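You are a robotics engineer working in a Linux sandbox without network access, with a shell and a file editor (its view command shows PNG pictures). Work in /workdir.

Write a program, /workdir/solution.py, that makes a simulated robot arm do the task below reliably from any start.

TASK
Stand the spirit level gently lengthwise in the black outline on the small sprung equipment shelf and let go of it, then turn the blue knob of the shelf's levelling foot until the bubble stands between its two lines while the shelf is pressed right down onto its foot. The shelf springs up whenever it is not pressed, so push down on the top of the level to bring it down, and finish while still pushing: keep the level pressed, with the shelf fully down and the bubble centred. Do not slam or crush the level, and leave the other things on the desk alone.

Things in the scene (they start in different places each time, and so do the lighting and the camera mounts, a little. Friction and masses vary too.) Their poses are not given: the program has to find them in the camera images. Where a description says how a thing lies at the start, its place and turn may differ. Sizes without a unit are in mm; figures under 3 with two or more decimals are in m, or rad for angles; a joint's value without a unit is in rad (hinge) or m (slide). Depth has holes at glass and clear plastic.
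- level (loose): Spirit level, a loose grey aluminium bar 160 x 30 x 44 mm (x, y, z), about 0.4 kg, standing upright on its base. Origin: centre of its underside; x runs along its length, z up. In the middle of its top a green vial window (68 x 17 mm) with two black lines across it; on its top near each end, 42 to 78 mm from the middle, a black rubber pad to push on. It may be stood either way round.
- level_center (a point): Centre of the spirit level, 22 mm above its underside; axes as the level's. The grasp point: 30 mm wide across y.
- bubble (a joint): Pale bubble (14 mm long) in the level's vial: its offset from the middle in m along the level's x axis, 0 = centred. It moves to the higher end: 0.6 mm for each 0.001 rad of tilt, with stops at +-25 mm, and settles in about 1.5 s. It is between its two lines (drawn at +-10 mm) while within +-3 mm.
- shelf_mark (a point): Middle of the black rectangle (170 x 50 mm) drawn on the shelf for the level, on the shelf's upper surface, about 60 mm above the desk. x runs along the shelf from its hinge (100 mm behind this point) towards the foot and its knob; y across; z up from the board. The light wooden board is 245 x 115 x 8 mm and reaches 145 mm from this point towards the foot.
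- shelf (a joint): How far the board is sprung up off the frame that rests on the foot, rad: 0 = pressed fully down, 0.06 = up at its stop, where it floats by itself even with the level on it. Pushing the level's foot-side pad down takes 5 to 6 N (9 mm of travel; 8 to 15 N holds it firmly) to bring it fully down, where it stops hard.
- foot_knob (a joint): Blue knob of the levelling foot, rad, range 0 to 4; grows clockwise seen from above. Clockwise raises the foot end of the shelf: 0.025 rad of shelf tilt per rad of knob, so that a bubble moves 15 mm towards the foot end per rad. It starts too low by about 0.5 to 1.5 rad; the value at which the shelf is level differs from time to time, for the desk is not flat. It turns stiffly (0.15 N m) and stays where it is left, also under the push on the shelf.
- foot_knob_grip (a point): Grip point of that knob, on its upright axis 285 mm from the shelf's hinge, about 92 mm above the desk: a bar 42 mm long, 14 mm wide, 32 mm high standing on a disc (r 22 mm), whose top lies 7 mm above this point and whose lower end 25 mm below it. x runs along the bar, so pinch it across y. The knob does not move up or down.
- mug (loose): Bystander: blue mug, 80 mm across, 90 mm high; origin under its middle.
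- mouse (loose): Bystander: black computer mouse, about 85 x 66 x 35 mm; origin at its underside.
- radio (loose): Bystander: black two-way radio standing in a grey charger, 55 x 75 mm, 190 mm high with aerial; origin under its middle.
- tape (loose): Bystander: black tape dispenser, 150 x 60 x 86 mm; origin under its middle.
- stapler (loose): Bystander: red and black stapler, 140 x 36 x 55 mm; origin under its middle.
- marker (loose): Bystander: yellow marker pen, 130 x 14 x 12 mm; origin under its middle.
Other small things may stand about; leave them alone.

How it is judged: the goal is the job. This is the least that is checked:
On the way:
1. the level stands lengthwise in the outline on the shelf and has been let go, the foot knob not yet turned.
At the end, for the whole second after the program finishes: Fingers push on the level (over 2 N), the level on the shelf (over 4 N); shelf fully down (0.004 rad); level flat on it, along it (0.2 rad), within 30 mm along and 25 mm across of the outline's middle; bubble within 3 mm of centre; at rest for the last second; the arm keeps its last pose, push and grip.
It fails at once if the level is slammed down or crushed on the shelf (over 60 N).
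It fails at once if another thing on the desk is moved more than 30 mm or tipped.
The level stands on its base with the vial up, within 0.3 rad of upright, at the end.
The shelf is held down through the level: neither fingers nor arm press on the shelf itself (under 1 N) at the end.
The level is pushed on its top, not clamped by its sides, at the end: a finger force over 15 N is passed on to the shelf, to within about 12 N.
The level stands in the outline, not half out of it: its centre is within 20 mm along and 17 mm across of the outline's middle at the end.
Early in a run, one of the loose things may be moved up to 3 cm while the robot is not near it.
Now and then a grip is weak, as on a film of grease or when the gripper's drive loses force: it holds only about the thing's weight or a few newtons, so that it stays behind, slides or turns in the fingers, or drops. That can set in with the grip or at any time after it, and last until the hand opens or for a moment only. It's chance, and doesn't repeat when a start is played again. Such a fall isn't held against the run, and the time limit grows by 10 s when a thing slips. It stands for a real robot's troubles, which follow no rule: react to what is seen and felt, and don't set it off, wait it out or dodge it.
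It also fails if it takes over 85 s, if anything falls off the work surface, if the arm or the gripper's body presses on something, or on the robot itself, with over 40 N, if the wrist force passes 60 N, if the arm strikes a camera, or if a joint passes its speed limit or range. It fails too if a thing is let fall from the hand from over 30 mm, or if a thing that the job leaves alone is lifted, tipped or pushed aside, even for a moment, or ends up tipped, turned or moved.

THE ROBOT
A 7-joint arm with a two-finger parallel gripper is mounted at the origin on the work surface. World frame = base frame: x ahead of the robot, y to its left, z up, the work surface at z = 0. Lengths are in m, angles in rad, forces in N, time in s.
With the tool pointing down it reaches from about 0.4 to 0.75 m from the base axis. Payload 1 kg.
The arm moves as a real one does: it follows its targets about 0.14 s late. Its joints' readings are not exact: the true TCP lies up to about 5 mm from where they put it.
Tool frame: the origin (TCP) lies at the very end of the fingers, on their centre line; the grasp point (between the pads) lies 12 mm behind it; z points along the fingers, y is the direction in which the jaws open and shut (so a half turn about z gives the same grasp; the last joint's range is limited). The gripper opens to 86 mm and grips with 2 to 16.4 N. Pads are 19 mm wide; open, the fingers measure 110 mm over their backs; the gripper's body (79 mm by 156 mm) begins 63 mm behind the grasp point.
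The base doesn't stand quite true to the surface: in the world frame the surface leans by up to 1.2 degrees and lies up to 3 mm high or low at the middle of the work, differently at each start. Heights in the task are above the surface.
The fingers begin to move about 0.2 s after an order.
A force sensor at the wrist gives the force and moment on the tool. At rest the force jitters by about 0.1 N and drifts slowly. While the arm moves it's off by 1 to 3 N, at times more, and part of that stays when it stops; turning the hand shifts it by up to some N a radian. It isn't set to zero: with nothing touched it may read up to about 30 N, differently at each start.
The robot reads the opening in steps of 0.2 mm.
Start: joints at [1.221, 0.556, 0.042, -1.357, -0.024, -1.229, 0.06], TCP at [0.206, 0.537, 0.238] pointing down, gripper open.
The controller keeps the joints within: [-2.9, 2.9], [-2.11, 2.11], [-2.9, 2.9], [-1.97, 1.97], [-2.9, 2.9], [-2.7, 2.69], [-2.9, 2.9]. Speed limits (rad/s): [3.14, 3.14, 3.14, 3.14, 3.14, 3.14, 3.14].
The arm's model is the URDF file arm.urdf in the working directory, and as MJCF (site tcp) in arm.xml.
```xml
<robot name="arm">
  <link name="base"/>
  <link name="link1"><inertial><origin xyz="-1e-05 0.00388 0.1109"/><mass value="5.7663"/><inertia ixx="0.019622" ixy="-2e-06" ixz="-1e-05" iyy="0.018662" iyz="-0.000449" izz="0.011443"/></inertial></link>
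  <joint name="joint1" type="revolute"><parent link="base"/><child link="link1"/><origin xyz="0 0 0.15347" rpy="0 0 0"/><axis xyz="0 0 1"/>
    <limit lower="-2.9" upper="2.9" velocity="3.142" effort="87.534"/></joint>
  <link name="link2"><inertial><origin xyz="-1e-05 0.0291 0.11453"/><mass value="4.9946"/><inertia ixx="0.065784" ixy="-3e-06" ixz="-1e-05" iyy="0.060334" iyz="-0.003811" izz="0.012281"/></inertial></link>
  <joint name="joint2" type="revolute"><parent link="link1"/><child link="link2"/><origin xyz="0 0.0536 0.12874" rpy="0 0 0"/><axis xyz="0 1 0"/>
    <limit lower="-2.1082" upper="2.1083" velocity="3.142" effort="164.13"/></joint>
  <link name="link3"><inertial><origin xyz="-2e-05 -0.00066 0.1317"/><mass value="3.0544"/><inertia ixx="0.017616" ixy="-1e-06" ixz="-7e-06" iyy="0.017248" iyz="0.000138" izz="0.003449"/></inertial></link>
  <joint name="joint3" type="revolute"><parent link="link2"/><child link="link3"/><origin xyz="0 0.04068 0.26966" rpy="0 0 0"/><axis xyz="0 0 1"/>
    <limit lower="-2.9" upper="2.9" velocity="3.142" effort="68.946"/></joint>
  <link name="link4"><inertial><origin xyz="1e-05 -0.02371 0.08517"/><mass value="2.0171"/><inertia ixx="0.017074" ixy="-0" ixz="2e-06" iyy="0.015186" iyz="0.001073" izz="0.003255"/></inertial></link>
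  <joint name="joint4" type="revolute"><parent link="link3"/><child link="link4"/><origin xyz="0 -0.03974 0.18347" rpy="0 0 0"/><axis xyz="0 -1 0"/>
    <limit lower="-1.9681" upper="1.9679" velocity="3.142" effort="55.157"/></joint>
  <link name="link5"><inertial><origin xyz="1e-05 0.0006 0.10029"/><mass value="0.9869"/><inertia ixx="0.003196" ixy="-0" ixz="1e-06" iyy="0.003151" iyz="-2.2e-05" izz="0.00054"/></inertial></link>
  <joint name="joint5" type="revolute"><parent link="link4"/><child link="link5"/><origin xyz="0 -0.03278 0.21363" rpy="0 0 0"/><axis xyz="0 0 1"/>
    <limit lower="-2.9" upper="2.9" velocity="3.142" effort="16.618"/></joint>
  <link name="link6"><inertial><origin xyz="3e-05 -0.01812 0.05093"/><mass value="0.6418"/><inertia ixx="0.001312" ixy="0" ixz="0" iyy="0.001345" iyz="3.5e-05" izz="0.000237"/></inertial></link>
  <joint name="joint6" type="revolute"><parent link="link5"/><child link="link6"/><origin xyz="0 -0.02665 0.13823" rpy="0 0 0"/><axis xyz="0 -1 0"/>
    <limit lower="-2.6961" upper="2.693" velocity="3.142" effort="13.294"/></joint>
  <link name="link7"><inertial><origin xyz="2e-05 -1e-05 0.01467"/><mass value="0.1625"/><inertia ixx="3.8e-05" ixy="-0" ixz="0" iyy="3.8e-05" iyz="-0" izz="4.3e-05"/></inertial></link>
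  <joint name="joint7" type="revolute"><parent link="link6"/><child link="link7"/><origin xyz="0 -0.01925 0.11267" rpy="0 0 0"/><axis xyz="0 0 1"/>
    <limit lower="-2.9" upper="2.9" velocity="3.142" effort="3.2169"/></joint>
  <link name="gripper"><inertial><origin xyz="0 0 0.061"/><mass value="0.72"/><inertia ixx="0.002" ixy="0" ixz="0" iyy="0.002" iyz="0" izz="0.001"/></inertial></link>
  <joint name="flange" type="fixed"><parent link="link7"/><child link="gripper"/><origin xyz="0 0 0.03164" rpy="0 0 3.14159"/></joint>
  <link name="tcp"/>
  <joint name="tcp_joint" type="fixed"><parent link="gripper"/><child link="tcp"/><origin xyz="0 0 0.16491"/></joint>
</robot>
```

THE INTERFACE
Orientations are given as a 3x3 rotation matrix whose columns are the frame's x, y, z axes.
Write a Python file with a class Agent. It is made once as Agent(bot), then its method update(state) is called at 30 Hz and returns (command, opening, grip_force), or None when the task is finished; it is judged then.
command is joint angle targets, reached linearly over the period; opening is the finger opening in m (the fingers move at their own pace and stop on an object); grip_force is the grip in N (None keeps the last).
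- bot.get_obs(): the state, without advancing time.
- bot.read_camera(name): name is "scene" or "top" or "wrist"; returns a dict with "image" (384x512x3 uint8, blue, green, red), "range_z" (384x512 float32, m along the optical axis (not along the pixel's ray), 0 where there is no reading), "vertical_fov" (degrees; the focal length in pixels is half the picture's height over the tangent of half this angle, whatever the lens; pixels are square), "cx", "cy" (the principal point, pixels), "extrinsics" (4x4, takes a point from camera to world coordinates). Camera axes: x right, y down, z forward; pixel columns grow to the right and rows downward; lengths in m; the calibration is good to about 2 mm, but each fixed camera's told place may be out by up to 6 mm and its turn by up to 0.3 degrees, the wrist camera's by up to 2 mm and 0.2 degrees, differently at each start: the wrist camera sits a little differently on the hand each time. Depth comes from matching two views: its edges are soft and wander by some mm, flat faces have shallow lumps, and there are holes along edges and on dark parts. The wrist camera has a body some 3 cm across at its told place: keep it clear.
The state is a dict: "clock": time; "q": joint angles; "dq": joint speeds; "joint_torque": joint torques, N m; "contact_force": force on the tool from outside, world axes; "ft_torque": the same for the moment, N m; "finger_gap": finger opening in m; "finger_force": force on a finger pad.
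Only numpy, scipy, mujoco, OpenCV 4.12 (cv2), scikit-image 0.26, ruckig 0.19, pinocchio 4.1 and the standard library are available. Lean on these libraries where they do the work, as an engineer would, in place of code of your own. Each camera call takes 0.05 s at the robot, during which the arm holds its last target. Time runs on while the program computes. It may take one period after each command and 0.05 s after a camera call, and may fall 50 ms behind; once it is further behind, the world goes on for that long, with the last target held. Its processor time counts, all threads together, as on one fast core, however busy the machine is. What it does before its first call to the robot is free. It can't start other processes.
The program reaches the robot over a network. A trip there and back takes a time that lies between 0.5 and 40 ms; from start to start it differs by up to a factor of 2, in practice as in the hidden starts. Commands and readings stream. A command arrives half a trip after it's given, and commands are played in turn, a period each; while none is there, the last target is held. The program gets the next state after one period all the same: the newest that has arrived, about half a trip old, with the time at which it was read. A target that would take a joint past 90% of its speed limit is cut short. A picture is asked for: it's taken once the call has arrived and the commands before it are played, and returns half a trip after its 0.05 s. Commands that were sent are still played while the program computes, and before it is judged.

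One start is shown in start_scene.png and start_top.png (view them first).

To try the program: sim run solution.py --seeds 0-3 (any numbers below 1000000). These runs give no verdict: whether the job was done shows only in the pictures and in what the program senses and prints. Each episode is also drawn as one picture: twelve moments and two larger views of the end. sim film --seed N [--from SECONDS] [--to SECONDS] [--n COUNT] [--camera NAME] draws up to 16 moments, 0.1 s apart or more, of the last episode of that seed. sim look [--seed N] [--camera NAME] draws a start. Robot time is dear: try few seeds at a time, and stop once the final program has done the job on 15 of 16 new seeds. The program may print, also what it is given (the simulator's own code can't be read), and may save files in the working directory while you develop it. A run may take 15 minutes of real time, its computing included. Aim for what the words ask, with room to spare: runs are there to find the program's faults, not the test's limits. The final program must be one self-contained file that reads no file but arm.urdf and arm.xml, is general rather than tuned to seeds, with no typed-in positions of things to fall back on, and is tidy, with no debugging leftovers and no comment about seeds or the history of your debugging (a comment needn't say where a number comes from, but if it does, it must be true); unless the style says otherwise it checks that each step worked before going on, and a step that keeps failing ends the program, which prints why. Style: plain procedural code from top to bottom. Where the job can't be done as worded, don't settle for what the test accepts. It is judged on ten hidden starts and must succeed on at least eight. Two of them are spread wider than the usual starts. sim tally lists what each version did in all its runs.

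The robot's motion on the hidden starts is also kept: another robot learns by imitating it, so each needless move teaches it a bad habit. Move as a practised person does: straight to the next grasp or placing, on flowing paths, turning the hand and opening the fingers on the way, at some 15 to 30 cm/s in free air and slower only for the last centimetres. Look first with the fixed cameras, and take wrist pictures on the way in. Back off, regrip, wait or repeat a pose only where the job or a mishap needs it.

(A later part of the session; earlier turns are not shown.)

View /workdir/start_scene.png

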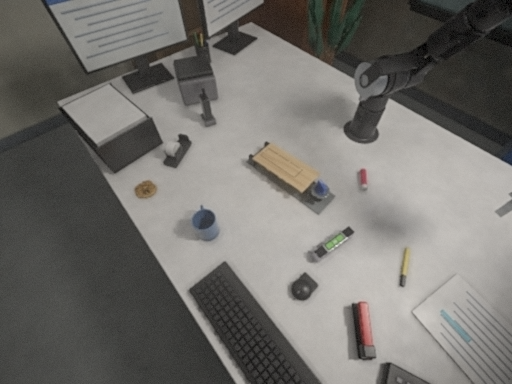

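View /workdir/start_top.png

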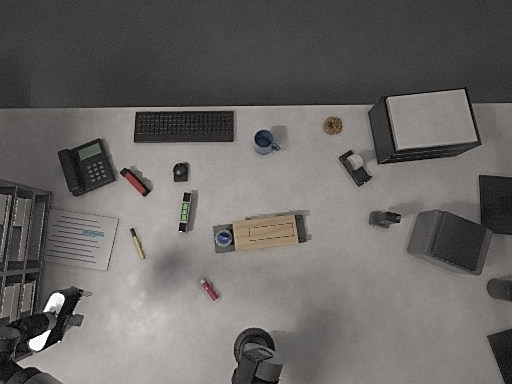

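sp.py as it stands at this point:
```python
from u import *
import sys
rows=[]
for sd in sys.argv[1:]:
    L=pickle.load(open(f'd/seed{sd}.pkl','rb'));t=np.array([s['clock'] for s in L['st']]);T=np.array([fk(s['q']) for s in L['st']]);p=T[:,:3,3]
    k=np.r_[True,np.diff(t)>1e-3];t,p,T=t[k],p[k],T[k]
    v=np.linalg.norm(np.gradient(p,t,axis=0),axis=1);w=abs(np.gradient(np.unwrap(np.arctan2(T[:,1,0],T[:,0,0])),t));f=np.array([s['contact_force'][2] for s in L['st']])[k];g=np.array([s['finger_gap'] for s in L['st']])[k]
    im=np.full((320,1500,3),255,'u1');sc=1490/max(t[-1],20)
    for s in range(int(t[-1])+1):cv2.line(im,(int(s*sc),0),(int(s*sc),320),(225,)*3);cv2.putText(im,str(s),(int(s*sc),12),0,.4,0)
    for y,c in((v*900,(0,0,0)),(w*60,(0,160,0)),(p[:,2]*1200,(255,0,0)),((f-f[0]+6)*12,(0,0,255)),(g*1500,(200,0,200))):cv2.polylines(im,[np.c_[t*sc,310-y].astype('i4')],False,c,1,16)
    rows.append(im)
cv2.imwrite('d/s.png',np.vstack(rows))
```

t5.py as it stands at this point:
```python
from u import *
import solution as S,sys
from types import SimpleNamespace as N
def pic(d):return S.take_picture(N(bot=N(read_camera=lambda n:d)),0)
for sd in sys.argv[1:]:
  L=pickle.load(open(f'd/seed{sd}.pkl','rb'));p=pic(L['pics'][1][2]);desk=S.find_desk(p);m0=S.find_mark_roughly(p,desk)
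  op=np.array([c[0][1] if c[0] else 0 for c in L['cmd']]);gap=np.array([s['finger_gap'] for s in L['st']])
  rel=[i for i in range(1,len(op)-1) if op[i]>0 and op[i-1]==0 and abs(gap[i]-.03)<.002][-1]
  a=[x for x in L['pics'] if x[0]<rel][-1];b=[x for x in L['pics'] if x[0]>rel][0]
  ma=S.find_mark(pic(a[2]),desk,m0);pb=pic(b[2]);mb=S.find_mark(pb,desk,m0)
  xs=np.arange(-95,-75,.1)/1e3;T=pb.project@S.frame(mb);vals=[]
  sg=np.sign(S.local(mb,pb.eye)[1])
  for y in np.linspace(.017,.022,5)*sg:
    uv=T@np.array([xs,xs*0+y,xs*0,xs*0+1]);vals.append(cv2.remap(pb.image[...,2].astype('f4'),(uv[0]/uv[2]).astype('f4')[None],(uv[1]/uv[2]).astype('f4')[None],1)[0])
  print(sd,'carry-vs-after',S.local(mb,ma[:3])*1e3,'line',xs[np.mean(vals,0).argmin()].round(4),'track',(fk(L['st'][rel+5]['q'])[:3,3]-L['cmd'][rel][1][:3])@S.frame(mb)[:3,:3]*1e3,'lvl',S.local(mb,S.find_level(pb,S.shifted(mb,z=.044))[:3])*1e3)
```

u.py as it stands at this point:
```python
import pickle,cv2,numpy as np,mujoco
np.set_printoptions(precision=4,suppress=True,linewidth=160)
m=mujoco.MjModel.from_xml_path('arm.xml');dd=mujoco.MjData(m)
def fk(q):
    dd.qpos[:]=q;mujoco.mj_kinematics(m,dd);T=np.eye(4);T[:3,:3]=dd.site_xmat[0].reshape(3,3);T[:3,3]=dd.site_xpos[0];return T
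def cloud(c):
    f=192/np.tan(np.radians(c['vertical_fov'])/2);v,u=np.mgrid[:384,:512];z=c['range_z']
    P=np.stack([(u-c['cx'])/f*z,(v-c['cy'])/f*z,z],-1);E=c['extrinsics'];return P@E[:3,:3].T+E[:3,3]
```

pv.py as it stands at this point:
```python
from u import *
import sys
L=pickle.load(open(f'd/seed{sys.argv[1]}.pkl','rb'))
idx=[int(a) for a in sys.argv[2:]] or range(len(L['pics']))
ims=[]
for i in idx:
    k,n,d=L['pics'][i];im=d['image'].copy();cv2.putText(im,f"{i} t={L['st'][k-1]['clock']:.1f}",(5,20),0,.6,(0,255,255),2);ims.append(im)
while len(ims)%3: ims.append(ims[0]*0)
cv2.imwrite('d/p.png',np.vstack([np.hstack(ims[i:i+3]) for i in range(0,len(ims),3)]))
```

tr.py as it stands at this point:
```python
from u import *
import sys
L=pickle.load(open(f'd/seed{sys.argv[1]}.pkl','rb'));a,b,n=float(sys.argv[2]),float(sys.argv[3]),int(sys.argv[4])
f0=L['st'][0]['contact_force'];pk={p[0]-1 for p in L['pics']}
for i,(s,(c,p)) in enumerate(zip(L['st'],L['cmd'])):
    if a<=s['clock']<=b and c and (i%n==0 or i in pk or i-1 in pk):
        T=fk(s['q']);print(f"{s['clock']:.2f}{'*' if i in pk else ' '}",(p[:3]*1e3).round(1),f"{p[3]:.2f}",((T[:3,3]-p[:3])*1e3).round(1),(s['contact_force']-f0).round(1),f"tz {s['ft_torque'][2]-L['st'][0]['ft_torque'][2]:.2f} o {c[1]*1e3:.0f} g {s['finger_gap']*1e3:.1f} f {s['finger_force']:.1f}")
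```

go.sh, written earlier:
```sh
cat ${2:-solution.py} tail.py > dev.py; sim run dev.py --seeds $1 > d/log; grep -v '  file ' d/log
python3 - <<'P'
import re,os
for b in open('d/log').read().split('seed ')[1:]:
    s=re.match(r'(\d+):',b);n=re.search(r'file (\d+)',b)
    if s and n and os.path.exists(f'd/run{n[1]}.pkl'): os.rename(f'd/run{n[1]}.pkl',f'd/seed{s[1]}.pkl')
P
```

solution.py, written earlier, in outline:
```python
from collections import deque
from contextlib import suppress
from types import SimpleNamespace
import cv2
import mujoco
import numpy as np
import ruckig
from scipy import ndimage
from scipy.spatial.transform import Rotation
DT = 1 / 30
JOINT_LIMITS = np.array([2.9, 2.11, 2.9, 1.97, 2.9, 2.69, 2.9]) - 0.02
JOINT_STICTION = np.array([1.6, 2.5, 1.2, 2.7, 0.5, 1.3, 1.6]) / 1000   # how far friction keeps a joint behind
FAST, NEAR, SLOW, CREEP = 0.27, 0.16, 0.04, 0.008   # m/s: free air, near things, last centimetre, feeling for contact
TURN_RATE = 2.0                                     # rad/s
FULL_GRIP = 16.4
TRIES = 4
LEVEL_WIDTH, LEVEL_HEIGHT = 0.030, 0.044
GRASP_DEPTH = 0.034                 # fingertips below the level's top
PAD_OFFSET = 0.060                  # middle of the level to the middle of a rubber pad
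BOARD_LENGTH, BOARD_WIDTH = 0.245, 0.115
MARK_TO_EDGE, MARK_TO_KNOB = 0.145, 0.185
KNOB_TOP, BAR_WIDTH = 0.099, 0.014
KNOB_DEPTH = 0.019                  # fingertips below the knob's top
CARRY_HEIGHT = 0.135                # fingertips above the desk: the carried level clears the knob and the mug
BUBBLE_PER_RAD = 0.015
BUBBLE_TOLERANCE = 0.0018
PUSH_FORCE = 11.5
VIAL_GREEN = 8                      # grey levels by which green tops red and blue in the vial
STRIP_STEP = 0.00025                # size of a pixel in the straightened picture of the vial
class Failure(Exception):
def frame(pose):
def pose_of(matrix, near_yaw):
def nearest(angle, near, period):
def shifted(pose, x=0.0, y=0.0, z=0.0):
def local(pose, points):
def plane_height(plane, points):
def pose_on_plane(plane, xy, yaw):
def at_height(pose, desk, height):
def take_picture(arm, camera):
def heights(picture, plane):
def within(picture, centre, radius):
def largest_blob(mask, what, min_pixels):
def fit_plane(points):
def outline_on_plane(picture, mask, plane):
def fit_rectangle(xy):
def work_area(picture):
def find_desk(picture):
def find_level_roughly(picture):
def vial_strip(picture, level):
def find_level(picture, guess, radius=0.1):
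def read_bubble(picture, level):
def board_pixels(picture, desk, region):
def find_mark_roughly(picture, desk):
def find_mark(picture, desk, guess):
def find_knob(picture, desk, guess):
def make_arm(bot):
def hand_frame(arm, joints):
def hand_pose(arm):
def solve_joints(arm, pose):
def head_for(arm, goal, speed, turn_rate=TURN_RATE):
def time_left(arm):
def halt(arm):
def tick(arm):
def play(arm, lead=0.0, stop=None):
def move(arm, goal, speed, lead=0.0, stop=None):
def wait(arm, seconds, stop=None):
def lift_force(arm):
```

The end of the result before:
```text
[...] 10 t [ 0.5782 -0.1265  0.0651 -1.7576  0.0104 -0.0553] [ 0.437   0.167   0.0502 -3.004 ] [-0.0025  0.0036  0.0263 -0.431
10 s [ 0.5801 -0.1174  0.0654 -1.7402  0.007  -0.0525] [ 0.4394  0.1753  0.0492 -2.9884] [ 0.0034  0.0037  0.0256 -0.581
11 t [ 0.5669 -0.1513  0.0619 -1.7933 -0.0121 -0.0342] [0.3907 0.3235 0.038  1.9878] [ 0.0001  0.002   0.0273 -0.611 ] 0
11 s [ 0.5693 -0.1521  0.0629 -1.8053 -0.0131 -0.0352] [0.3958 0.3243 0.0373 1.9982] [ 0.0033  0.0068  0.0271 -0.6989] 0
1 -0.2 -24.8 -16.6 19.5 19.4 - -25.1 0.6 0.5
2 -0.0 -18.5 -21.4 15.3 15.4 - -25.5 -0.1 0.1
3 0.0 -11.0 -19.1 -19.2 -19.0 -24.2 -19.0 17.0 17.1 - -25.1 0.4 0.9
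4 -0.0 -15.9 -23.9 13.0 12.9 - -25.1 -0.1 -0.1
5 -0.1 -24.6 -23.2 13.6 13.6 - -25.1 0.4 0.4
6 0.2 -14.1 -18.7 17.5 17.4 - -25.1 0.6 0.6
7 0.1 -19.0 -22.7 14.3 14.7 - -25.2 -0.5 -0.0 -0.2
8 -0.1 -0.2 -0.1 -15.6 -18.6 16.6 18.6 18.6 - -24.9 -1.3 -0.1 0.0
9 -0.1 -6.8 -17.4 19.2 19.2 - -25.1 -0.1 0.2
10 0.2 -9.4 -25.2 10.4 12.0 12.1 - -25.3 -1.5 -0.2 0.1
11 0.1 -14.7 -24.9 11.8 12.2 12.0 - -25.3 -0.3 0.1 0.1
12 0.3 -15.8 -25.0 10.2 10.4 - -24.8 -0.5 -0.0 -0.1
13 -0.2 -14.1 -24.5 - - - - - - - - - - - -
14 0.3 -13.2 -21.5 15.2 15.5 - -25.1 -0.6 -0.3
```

```bash
cd /workdir; bash go.sh 13-20 | grep -v 'drawn\|printed'; python3 sp.py 13 14 15 16; python3 t5.py 13 14 15 16 17 18 19 20
```

View /workdir/d/s.png

```text
seed 13: ran (19.74 s)
  peaks (forces smoothed over 0.04 s; joint_speed as a share of its limit): {'wrist_N': 13.16, 'joint_speed': 0.56}
    held [-0.0009 -0.0006  0.034   0.0002 -0.0051  0.0134] [ 0.4945 -0.0548  0.0664 -1.6912  0.0138 -0.0463]
    on mark [ 0.0025 -0.0007  0.0434] [ 0.0001  0.0038 -0.002 ]
    press 4 [ 0.0116 11.4635  5.8079]
    bubble [0.0083 0.0088 0.0088] [12.068   6.0047 10.9083]
    knob [ 0.0029  0.0031 -0.0027 -0.093   0.      0.    ]
    on mark [ 0.0033 -0.0008  0.0434] [0.0042 0.0013 0.0015]
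    press 4 [ 0.0116 11.7649  6.1736]
    bubble [-0.0009  0.0002  0.0003] [12.3578  6.4204 18.3333]
    Done: the shelf is held down, with the bubble +0.3 mm from the middle.
seed 14: ran (20.03 s)
  peaks (forces smoothed over 0.04 s; joint_speed as a share of its limit): {'wrist_N': 12.48, 'joint_speed': 0.59}
    held [-0.0013 -0.0001  0.0352 -0.0036 -0.0028  0.0023] [ 0.626  -0.1786  0.0633 -1.3939  0.0031 -0.0232]
    on mark [0.0011 0.0002 0.0435] [0.0017 0.0081 0.0008]
    press 4 [ 0.0104 10.7273  5.6556]
    bubble [0.0154 0.0158] [11.3133  5.8174 10.9417]
    knob [ 0.0012  0.0026 -0.0033  0.0203  0.      0.    ]
    on mark [0.0013 0.0003 0.0435] [-0.0011  0.0097  0.0012]
    press 4 [ 0.0104 10.7038  5.5179]
    bubble [-0.0005 -0.0002] [11.0847  5.7091 18.6167]
    Done: the shelf is held down, with the bubble -0.2 mm from the middle.
seed 15: ran (19.92 s)
  peaks (forces smoothed over 0.04 s; joint_speed as a share of its limit): {'wrist_N': 11.8, 'joint_speed': 0.58}
    held [0.0002 0.0023 0.0354 0.007  0.0084 0.016 ] [ 0.5999 -0.1203  0.0589 -1.8007 -0.0079 -0.0544]
    on mark [0.0034 0.0004 0.0435] [ 0.0168  0.0168 -0.005 ]
    press 4 [ 0.0109 10.9352  5.6454]
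    bubble [0.0118 0.0121] [11.2757  5.8011 10.775 ]
    knob [-0.0007  0.0015 -0.0017 -0.0795  0.      0.    ]
    on mark [ 0.007  -0.0006  0.0435] [ 0.0111  0.0048 -0.0044]
    press 4 [ 0.011  10.8309  5.6449]
    bubble [-0.0004  0.     -0.0001] [11.3705  5.8152 18.525 ]
    Done: the shelf is held down, with the bubble -0.1 mm from the middle.
seed 16: ran (20.4 s)
  peaks (forces smoothed over 0.04 s; joint_speed as a share of its limit): {'wrist_N': 12.54, 'joint_speed': 0.59}
    held [ 0.0002  0.0006  0.0347  0.0009 -0.0013  0.0055] [ 0.5975 -0.2381  0.0671 -1.6454  0.0085 -0.0247]
    on mark [0.002  0.0004 0.0435] [ 0.0043 -0.0071  0.0022]
    press 4 [ 0.0111 10.7025  5.7084]
    bubble [0.0159 0.016 ] [11.2237  5.8725 11.3083]
    knob [ 0.0012  0.0018 -0.0006  0.0856  0.      0.    ]
    on mark [ 0.0021 -0.0001  0.0435] [ 0.0019  0.0052 -0.0002]
    press 4 [ 0.0112 10.606   5.3459]
    bubble [0.     0.0002] [11.0521  5.5236 19.0083]
    Done: the shelf is held down, with the bubble +0.2 mm from the middle.
seed 17: ran (20.35 s)
  peaks (forces smoothed over 0.04 s; joint_speed as a share of its limit): {'wrist_N': 12.81, 'joint_speed': 0.59}
    held [ 0.0016  0.0007  0.0352 -0.0018  0.0044  0.0117] [ 0.6361 -0.1523  0.0611 -1.6376  0.0021 -0.0418]
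    on mark [0.0033 0.     0.0436] [0.0046 0.0061 0.001 ]
    press 4 [ 0.0109 10.6071  5.6233]
    bubble [0.0186 0.0186] [10.965   5.7863 10.9667]
    knob [ 0.0006  0.0024 -0.0005  0.1414  0.      0.    ]
    on mark [0.0033 0.0001 0.0436] [ 0.0012 -0.0006 -0.0001]
    press 4 [ 0.0111 10.5001  5.5445]
    bubble [-0.0001  0.0001] [11.1098  5.7211 18.9583]
    Done: the shelf is held down, with the bubble +0.1 mm from the middle.
seed 18: ran (20.87 s)
  peaks (forces smoothed over 0.04 s; joint_speed as a share of its limit): {'wrist_N': 13.01, 'joint_speed': 0.58}
    held [0.0009 0.0001 0.0354 0.0059 0.004  0.0164] [ 0.4812 -0.2608  0.0626 -1.7622 -0.0144 -0.0352]
    on mark [0.0032 0.0001 0.0434] [ 0.0005  0.0064 -0.0019]
    press 4 [ 0.0116 11.0815  5.9261]
    bubble [0.0162 0.0166 0.0165] [11.688   6.1114 11.6417]
    knob [0.0018 0.001  0.0042 0.0884 0.     0.    ]
    on mark [ 0.0056 -0.0001  0.0434] [ 0.0068 -0.0013 -0.0009]
    press 4 [ 0.0115 11.1635  5.6343]
    bubble [-0.0001  0.0006  0.0006] [11.7857  5.8167 19.475 ]
    Done: the shelf is held down, with the bubble +0.6 mm from the middle.
seed 19: ran (20.18 s)
  peaks (forces smoothed over 0.04 s; joint_speed as a share of its limit): {'wrist_N': 12.73, 'joint_speed': 0.58}
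    held [-0.0004  0.0015  0.035   0.009   0.0047  0.0104] [ 0.5485 -0.1825  0.0609 -1.7987 -0.0125 -0.0436]
    on mark [ 0.0021 -0.001   0.0434] [ 0.0076  0.0129 -0.0024]
    press 4 [ 0.0105 11.0846  5.7941]
    bubble [0.0128 0.0134 0.0132] [11.4312  5.956  11.225 ]
    knob [0.0005 0.002  0.0047 0.0416 0.     0.    ]
    on mark [ 0.0044 -0.0018  0.0433] [ 0.0034 -0.0076 -0.0008]
    press 4 [ 0.0105 10.9208  5.6586]
    bubble [-0.0005  0.0001  0.0001] [11.3418  5.8313 18.7917]
    Done: the shelf is held down, with the bubble +0.1 mm from the middle.
seed 20: ran (20.1 s)
  peaks (forces smoothed over 0.04 s; joint_speed as a share of its limit): {'wrist_N': 13.54, 'joint_speed': 0.59}
    held [ 0.0221 -0.0001  0.0355 -0.0069  0.0041 -0.0032] [ 0.5238 -0.0859  0.0635 -1.5599 -0.0014 -0.022 ]
    on mark [0.0015 0.0002 0.0435] [-0.0048 -0.0008 -0.0013]
    press 4 [ 0.0108 11.4623  6.0195]
    bubble [0.0146 0.0156 0.0155] [11.9255  6.1766 10.8833]
    knob [ 0.0004  0.0025 -0.0028 -0.0874  0.      0.    ]
    on mark [0.0015 0.0003 0.0435] [-0.0012 -0.0023 -0.0011]
    press 4 [ 0.0109 11.3023  5.8475]
    bubble [-0.0009 -0.0001 -0.0001] [11.9119  6.0284 18.7   ]
    Done: the shelf is held down, with the bubble -0.1 mm from the middle.
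8 run
13 carry-vs-after [ 0.197  -1.7466  0.2074] line -0.0856 track [ 1.484  -0.3729  0.6805] lvl [ 2.5488 -0.6752 43.358 ]
14 carry-vs-after [-0.8854 -0.7619  0.3275] line -0.0857 track [0.4293 1.3022 1.5553] lvl [ 1.0709  0.2488 43.5482]
15 carry-vs-after [ 3.2396  1.1075 -0.0075] line -0.0861 track [1.9628 0.4472 1.2038] lvl [ 3.3835  0.4    43.4897]
16 carry-vs-after [0.727  0.502  0.0093] line -0.0857 track [0.3959 1.0183 1.4135] lvl [ 2.0332  0.3523 43.4995]
17 carry-vs-after [ 1.8433 -1.4342  0.0683] line -0.0856 track [2.5156 0.671  1.688 ] lvl [ 3.2808  0.0397 43.6102]
18 carry-vs-after [ 0.0476 -0.134   0.1408] line -0.0857 track [1.9507 0.6196 1.229 ] lvl [ 3.1863  0.058  43.4356]
19 carry-vs-after [ 1.2712 -0.3504  0.5336] line -0.086 track [ 1.8255 -0.2193  0.7432] lvl [ 2.1371 -0.9556 43.4025]
20 carry-vs-after [ 1.616  -0.3085  0.0982] line -0.0853 track [-0.9229  0.0756  0.38  ] lvl [ 1.4571  0.204  43.4907]
```

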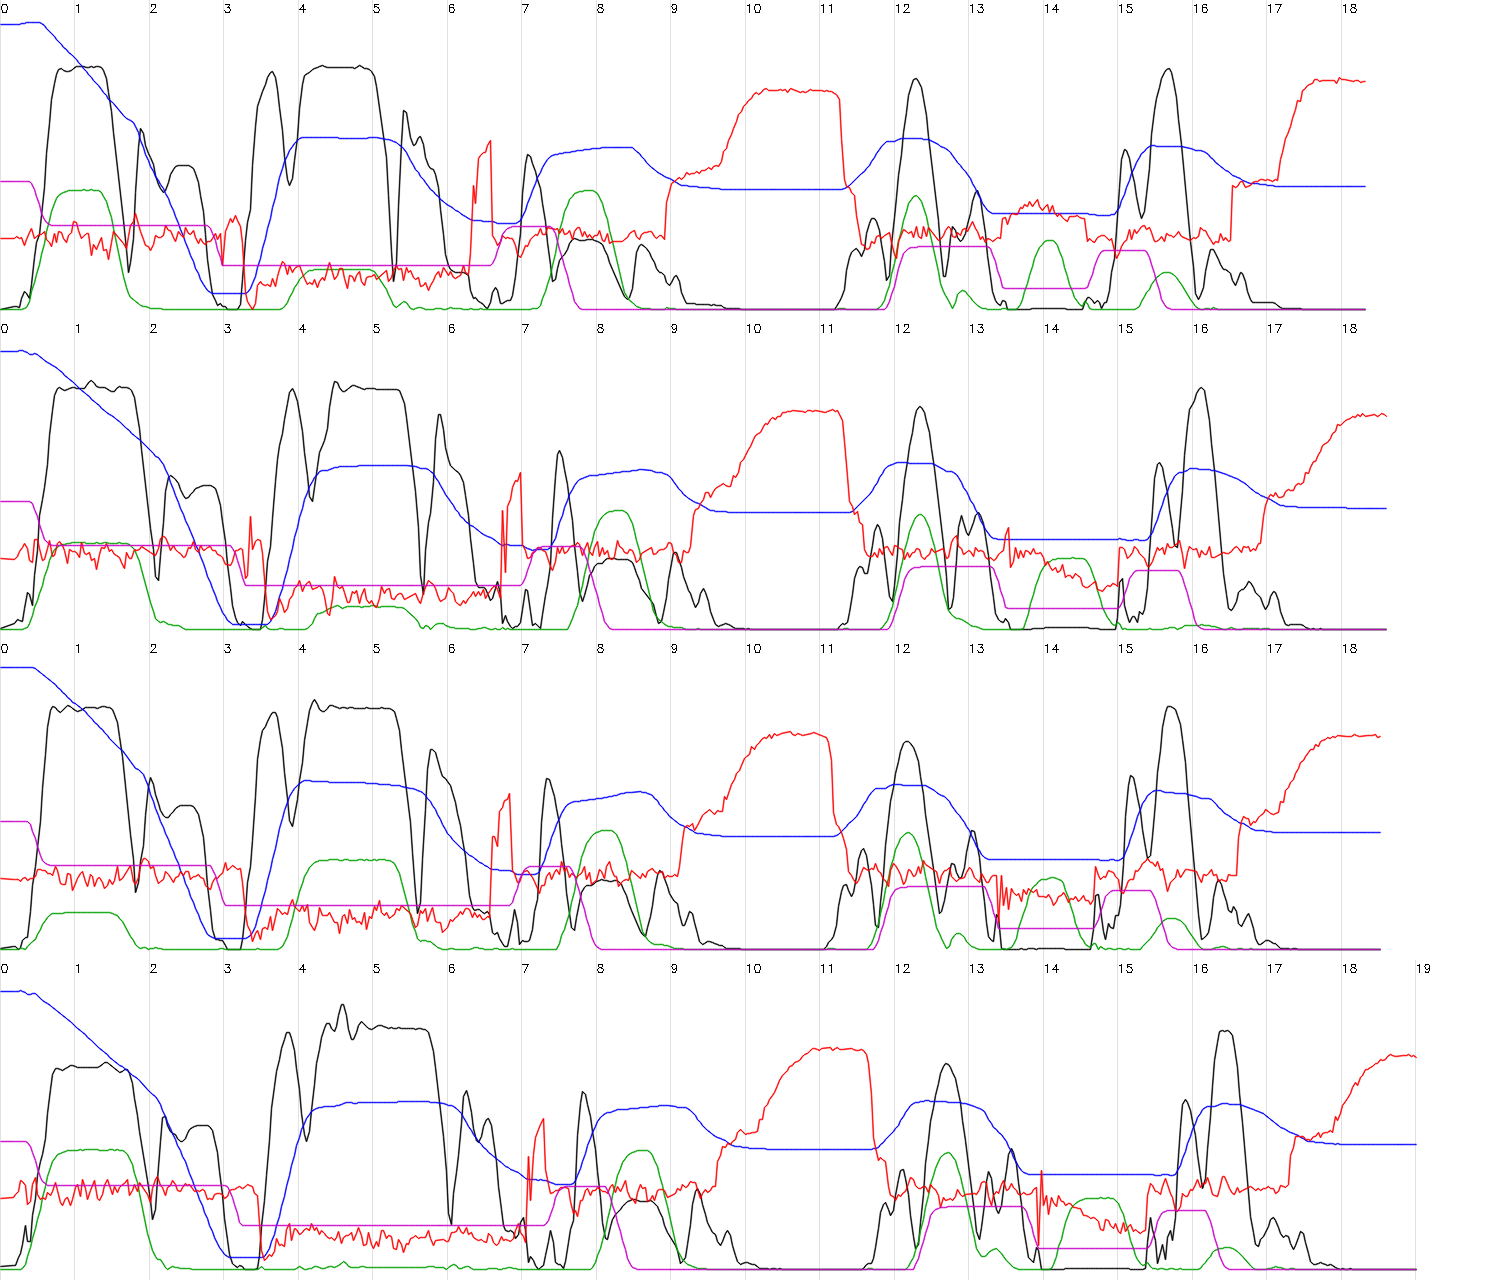

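```bash
cd /workdir; cat > t7.py <<'E'
from u import *
import solution as S,sys
from types import SimpleNamespace as N
def pic(d):return S.take_picture(N(bot=N(read_camera=lambda n:d)),0)
for sd in sys.argv[1:]:
  L=pickle.load(open(f'd/seed{sd}.pkl','rb'));p=pic(L['pics'][1][2]);desk=S.find_desk(p);m0=S.find_mark_roughly(p,desk);o=[]
  for k,n,d in L['pics'][4:]:
    try:
        p=pic(d);mb=S.find_mark(p,desk,m0);o.append(round(S.local(mb,S.find_level(p,S.shifted(mb,z=.044))[:3])[0]*1e3,1))
    except S.Failure:o.append('-')
  print(sd,*o)
  if sd=='15':
    for s,c in list(zip(L['st'],L['cmd']))[::2]:
        if 8.9<s['clock']<12: print(round(s['clock'],2),S.local(mb,c[1][:3])*1e3,S.local(mb,fk(s['q'])[:3,3])*1e3,((s['contact_force']-L['st'][0]['contact_force'])@S.frame(mb)[:3,:3]).round(1),round(s['finger_force'],1))
E
python3 t7.py 13 14 15 16 17 18 19 20; python3 pv.py 20 1 2 3; python3 tr.py 20 1.2 5 4
```

View /workdir/d/p.png

```text
13 2.5 12.4 12.6 12.3 - 3.3 3.6 3.8 3.9
14 1.1 1.1 1.1 - 1.3 2.2 2.6
15 3.4 3.8 3.8 - 7.0 4.9 4.9 4.9
8.93 [-53.462   -0.7839  50.5752] [-52.0373   0.1201  60.2974] [ 0.7 -0.1  0. ] 0.0
8.99 [-54.3355  -0.7859  48.0536] [-51.5268  -0.9081  55.7361] [ 0.9 -0.   0.2] 0.0
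9.06 [-55.2091  -0.7875  45.5341] [-52.0112  -1.4372  52.0077] [0.9 0.4 0.3] 0.0
9.12 [-56.0302  -0.7891  43.1662] [-53.3555  -1.7578  48.8656] [0.1 0.3 0.9] 0.7
9.19 [-56.4057  -0.7898  42.0835] [-53.98    -1.4194  47.2138] [ 0.8 -0.6  4.2] 1.7
9.26 [-56.4265  -0.7898  42.0236] [-54.8375  -1.3387  45.007 ] [ 0.7 -0.5  4.3] 2.0
9.32 [-56.5874  -0.7902  41.5595] [-55.8159  -1.505   42.478 ] [ 0.8 -0.2  4. ] 2.2
9.39 [-56.7487  -0.7905  41.0943] [-56.2326  -1.4643  41.3438] [ 0.3 -0.5  4.7] 2.4
9.46 [-56.8978  -0.7907  40.6644] [-56.3644  -1.3989  40.9815] [ 0.4 -0.8  5.4] 2.5
9.53 [-57.0357  -0.791   40.2666] [-56.5788  -1.4278  40.407 ] [ 0.2 -0.6  5.7] 2.6
9.59 [-57.172   -0.7913  39.8735] [-56.7884  -1.4447  39.8543] [ 0.1 -0.4  5.3] 2.6
9.66 [-57.3097  -0.7915  39.4764] [-56.92    -1.4129  39.4975] [ 0.2 -0.7  5.5] 2.7
9.72 [-57.4418  -0.7918  39.0957] [-57.0289  -1.4069  39.1659] [ 0.3 -0.9  6.8] 3.4
9.79 [-57.5565  -0.792   38.7648] [-57.0328  -1.3043  39.1551] [ 0.5 -0.9  7.3] 3.5
9.86 [-57.6527  -0.7922  38.4873] [-57.042   -1.1859  39.1094] [ 0.4 -1.4  8.2] 3.9
9.93 [-57.7301  -0.7923  38.2641] [-57.0523  -1.1207  39.0637] [ 0.4 -1.4  8.9] 4.4
9.99 [-57.7912  -0.7924  38.0879] [-57.0632  -1.0613  39.027 ] [ 0.5 -1.7 10. ] 4.7
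10.06 [-57.8366  -0.7925  37.9571] [-57.0718  -1.0042  38.9917] [ 0.4 -1.6 10.3] 5.0
10.12 [-57.8698  -0.7926  37.8613] [-57.08    -0.956   38.9698] [ 0.7 -2.2 10.7] 5.3
10.19 [-57.8945  -0.7926  37.79  ] [-57.0838  -0.92    38.9512] [ 0.8 -2.1 11.3] 5.5
10.26 [-57.9105  -0.7927  37.7439] [-57.0846  -0.8908  38.9375] [ 0.6 -1.9 11.7] 5.6
10.32 [-57.9105  -0.7927  37.7439] [-57.0867  -0.8719  38.9235] [ 0.6 -2.3 11.9] 5.7
10.39 [-57.9105  -0.7927  37.7439] [-57.0904  -0.8563  38.9198] [ 0.6 -2.4 12. ] 5.8
10.46 [-57.9105  -0.7927  37.7439] [-57.0914  -0.85    38.9178] [ 0.7 -2.2 11.9] 5.8
10.61 [-57.9105  -0.7927  37.7439] [-57.0898  -0.8451  38.9174] [ 0.6 -2.4 12.2] 5.8
10.68 [-57.9105  -0.7927  37.7439] [-57.0938  -0.8434  38.9184] [ 0.7 -2.3 11.9] 5.8
10.74 [-57.9105  -0.7927  37.7439] [-57.0911  -0.8439  38.9172] [ 0.8 -2.2 11.9] 5.8
10.89 [-57.8086  -0.7925  38.0378] [-57.0908  -0.845   38.9159] [ 0.7 -2.2 12.1] 5.8
10.96 [-57.1265  -0.7912  40.0048] [-57.0894  -0.8459  38.9155] [ 0.7 -2.2 12. ] 5.8
11.03 [-55.8974  -0.7888  43.5493] [-57.0944  -0.8447  38.9152] [ 0.5 -2.3 11.9] 5.8
11.09 [-54.5869  -0.7863  47.3285] [-57.0883  -0.8597  38.9218] [ 0.7 -2.2 11.7] 5.7
11.16 [-53.2792  -0.7839  51.0997] [-57.073   -1.4136  39.0111] [ 0.6 -0.5  9.8] 4.7
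11.22 [-52.1938  -0.7853  54.5495] [-56.8547  -2.0992  39.7273] [0.2 1.1 4.5] 2.3
11.29 [-51.8024  -0.809   57.9116] [-55.7033  -2.1534  42.7726] [0.6 1.4 3.8] 1.9
11.36 [-51.8241  -0.864   62.8547] [-54.0111  -2.4299  47.2246] [0.8 1.  2.4] 1.4
11.43 [-51.8819  -0.9321  68.8898] [-52.5073  -3.1099  51.317 ] [0.2 0.3 0.2] 0.0
11.49 [-51.9627  -0.9924  74.2221] [-51.732   -3.4309  55.4855] [ 0.6  0.3 -0.5] 0.0
11.56 [-52.7631  -1.0252  77.0881] [-51.297   -2.3513  62.0586] [-0.1  0.2  0.4] 0.0
11.62 [-55.6712  -1.0332  77.6502] [-51.0498  -0.9452  69.4103] [0.4 0.5 0.7] 0.0
11.69 [-61.568   -1.0359  77.5801] [-51.2675  -0.0156  75.3834] [0.7 0.4 0.8] 0.0
11.76 [-70.5224  -1.0399  77.4664] [-51.8116   0.4956  78.6382] [0.7 0.5 1.2] 0.0
11.82 [-82.5046  -1.0453  77.3142] [-53.4213   0.3438  78.9359] [1.2 0.4 0.4] 0.0
11.89 [-96.8013  -1.0517  77.1327] [-58.9442  -0.4364  79.2676] [ 1.8 -0.1 -0.2] 0.0
11.96 [-112.0261   -1.0585   76.9394] [-68.351    0.4747  81.3819] [ 1.  -0.6  0.6] 0.0
16 2.0 12.4 2.1 - 2.1 2.4 2.5
17 3.3 3.7 3.2 - 3.3 4.3 4.1
18 3.2 4.9 14.2 14.4 - 5.6 6.1 6.2 6.0
19 2.1 12.0 12.2 12.5 - 4.4 3.7 3.7 3.7
20 1.5 1.1 0.8 1.5 - 1.5 1.8 1.8 2.0
1.21  [324.2 395.3 178.1] -0.52 [-31.1  32.1   7.4] [-0.3  1.4  1.7] tz 0.24 o 56 g 56.0 f 0.0
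1.34  [342.9 374.  170.2] -0.79 [-31.   32.2   7.6] [ 1.2 -1.1  0.6] tz 0.20 o 56 g 56.0 f 0.0
1.48  [361.5 352.7 162.4] -1.05 [-31.1  32.3   7.5] [ 1.1 -1.   1.7] tz 0.14 o 56 g 56.0 f 0.0
1.61  [378.5 333.3 155.2] -1.30 [-29.1  30.9   8.5] [ 1.  -1.7  0.7] tz 0.04 o 56 g 56.0 f 0.0
1.74  [389.1 321.3 148.3] -1.45 [-21.4  22.2   8.4] [ 1.2 -1.4  0.9] tz -0.05 o 56 g 56.0 f 0.0
1.84* [392.2 317.7 137.1] -1.49 [-13.3  13.   14.7] [ 1.3 -1.   0.9] tz -0.13 o 56 g 56.0 f 0.0
1.96  [392.6 317.4 132.1] -1.49 [-5.4  4.4 12.4] [ 2.  -1.6  0.9] tz -0.18 o 56 g 56.0 f 0.0
2.09  [393.2 318.8 109.4] -1.49 [-2.9  0.7 28. ] [ 1.8 -0.8  2.7] tz -0.19 o 56 g 56.0 f 0.0
2.23  [393.6 319.7  89. ] -1.49 [-2.4 -1.2 29.3] [ 1.4 -1.9  1.6] tz -0.19 o 56 g 56.0 f 0.0
2.36  [393.8 319.4  69.2] -1.49 [-2.1 -0.1 27.5] [ 0.6 -1.6  1.7] tz -0.19 o 56 g 56.0 f 0.0
2.49  [394.  319.   47.8] -1.49 [-2.2  1.1 29.1] [ 1.  -1.   1.4] tz -0.18 o 56 g 56.0 f 0.0
2.62  [394.2 318.7  26.5] -1.49 [-1.8  0.6 29.7] [ 1.  -1.6  1.2] tz -0.20 o 56 g 56.0 f 0.0
2.76  [394.3 318.4   8.3] -1.49 [-1.9  0.7 26.5] [ 1.2 -0.9  2. ] tz -0.18 o 56 g 56.0 f 0.0
2.89  [394.4 318.3   2.6] -1.49 [-2.   0.1 11.8] [ 1.5 -1.   1.2] tz -0.19 o 0 g 56.0 f 0.0
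3.02  [394.4 318.3   2.5] -1.49 [-2.3 -1.2  0. ] [ 1.  -1.8  0.7] tz -0.18 o 0 g 56.0 f 0.0
3.16  [394.4 318.3   2.5] -1.49 [-0.6 -1.7 -1.2] [ 0.9 -1.7  1.4] tz -0.19 o 0 g 39.1 f 0.0
3.29  [394.4 318.3   3.6] -1.49 [-0.6 -1.9 -2.3] [ 0.5 -1.4  1.8] tz -0.19 o 0 g 29.9 f 16.3
3.42  [394.4 318.3  15.1] -1.49 [ -0.6  -1.9 -13.8] [ 0.3 -1.3  2.7] tz -0.20 o 0 g 29.9 f 16.3
3.56  [394.4 318.3  42.2] -1.49 [ -3.4  -4.8 -37.7] [ 0.6 -2.2 -4.2] tz -0.22 o 0 g 29.9 f 16.4
3.69  [394.4 318.3  77.7] -1.49 [ -1.7  -4.  -51.4] [ 1.4 -0.9 -3.5] tz -0.18 o 0 g 29.9 f 16.3
3.83  [394.5 318.  109.8] -1.49 [ -0.7  -3.5 -50.9] [ 1.3 -2.2 -2.1] tz -0.18 o 0 g 29.9 f 16.3
3.96  [397.5 310.7 127.8] -1.49 [ -3.1   4.6 -34.4] [ 1.7 -1.8 -2. ] tz -0.19 o 0 g 29.9 f 16.3
4.09  [406.4 289.  132.1] -1.50 [-10.5  24.  -13.3] [ 1.  -0.1 -1.5] tz -0.19 o 0 g 29.9 f 16.3
4.22  [419.5 257.  132.8] -1.51 [-17.4  42.   -2.9] [ 0.8 -0.5 -2.8] tz -0.20 o 0 g 29.9 f 16.3
4.36  [433.1 223.7 133.4] -1.51 [-19.3  46.9  -0.6] [ 0.7 -0.8 -3. ] tz -0.20 o 0 g 29.9 f 16.3
4.49  [446.7 190.4 134.1] -1.52 [-19.4  46.9  -0.5] [ 2.1 -0.7 -2.1] tz -0.20 o 0 g 29.9 f 16.3
4.62  [460.3 157.1 134.8] -1.53 [-19.7  46.8  -0.4] [ 2.1 -0.6 -3.3] tz -0.20 o 0 g 29.9 f 16.3
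4.76  [473.9 123.7 135.5] -1.54 [-20.   46.8  -0.7] [ 1.8 -1.3 -2.4] tz -0.20 o 0 g 29.9 f 16.3
4.89  [487.6  90.4 136.2] -1.54 [-21.4  46.7  -0.4] [ 1.  -1.  -3.6] tz -0.20 o 0 g 29.9 f 16.3
```

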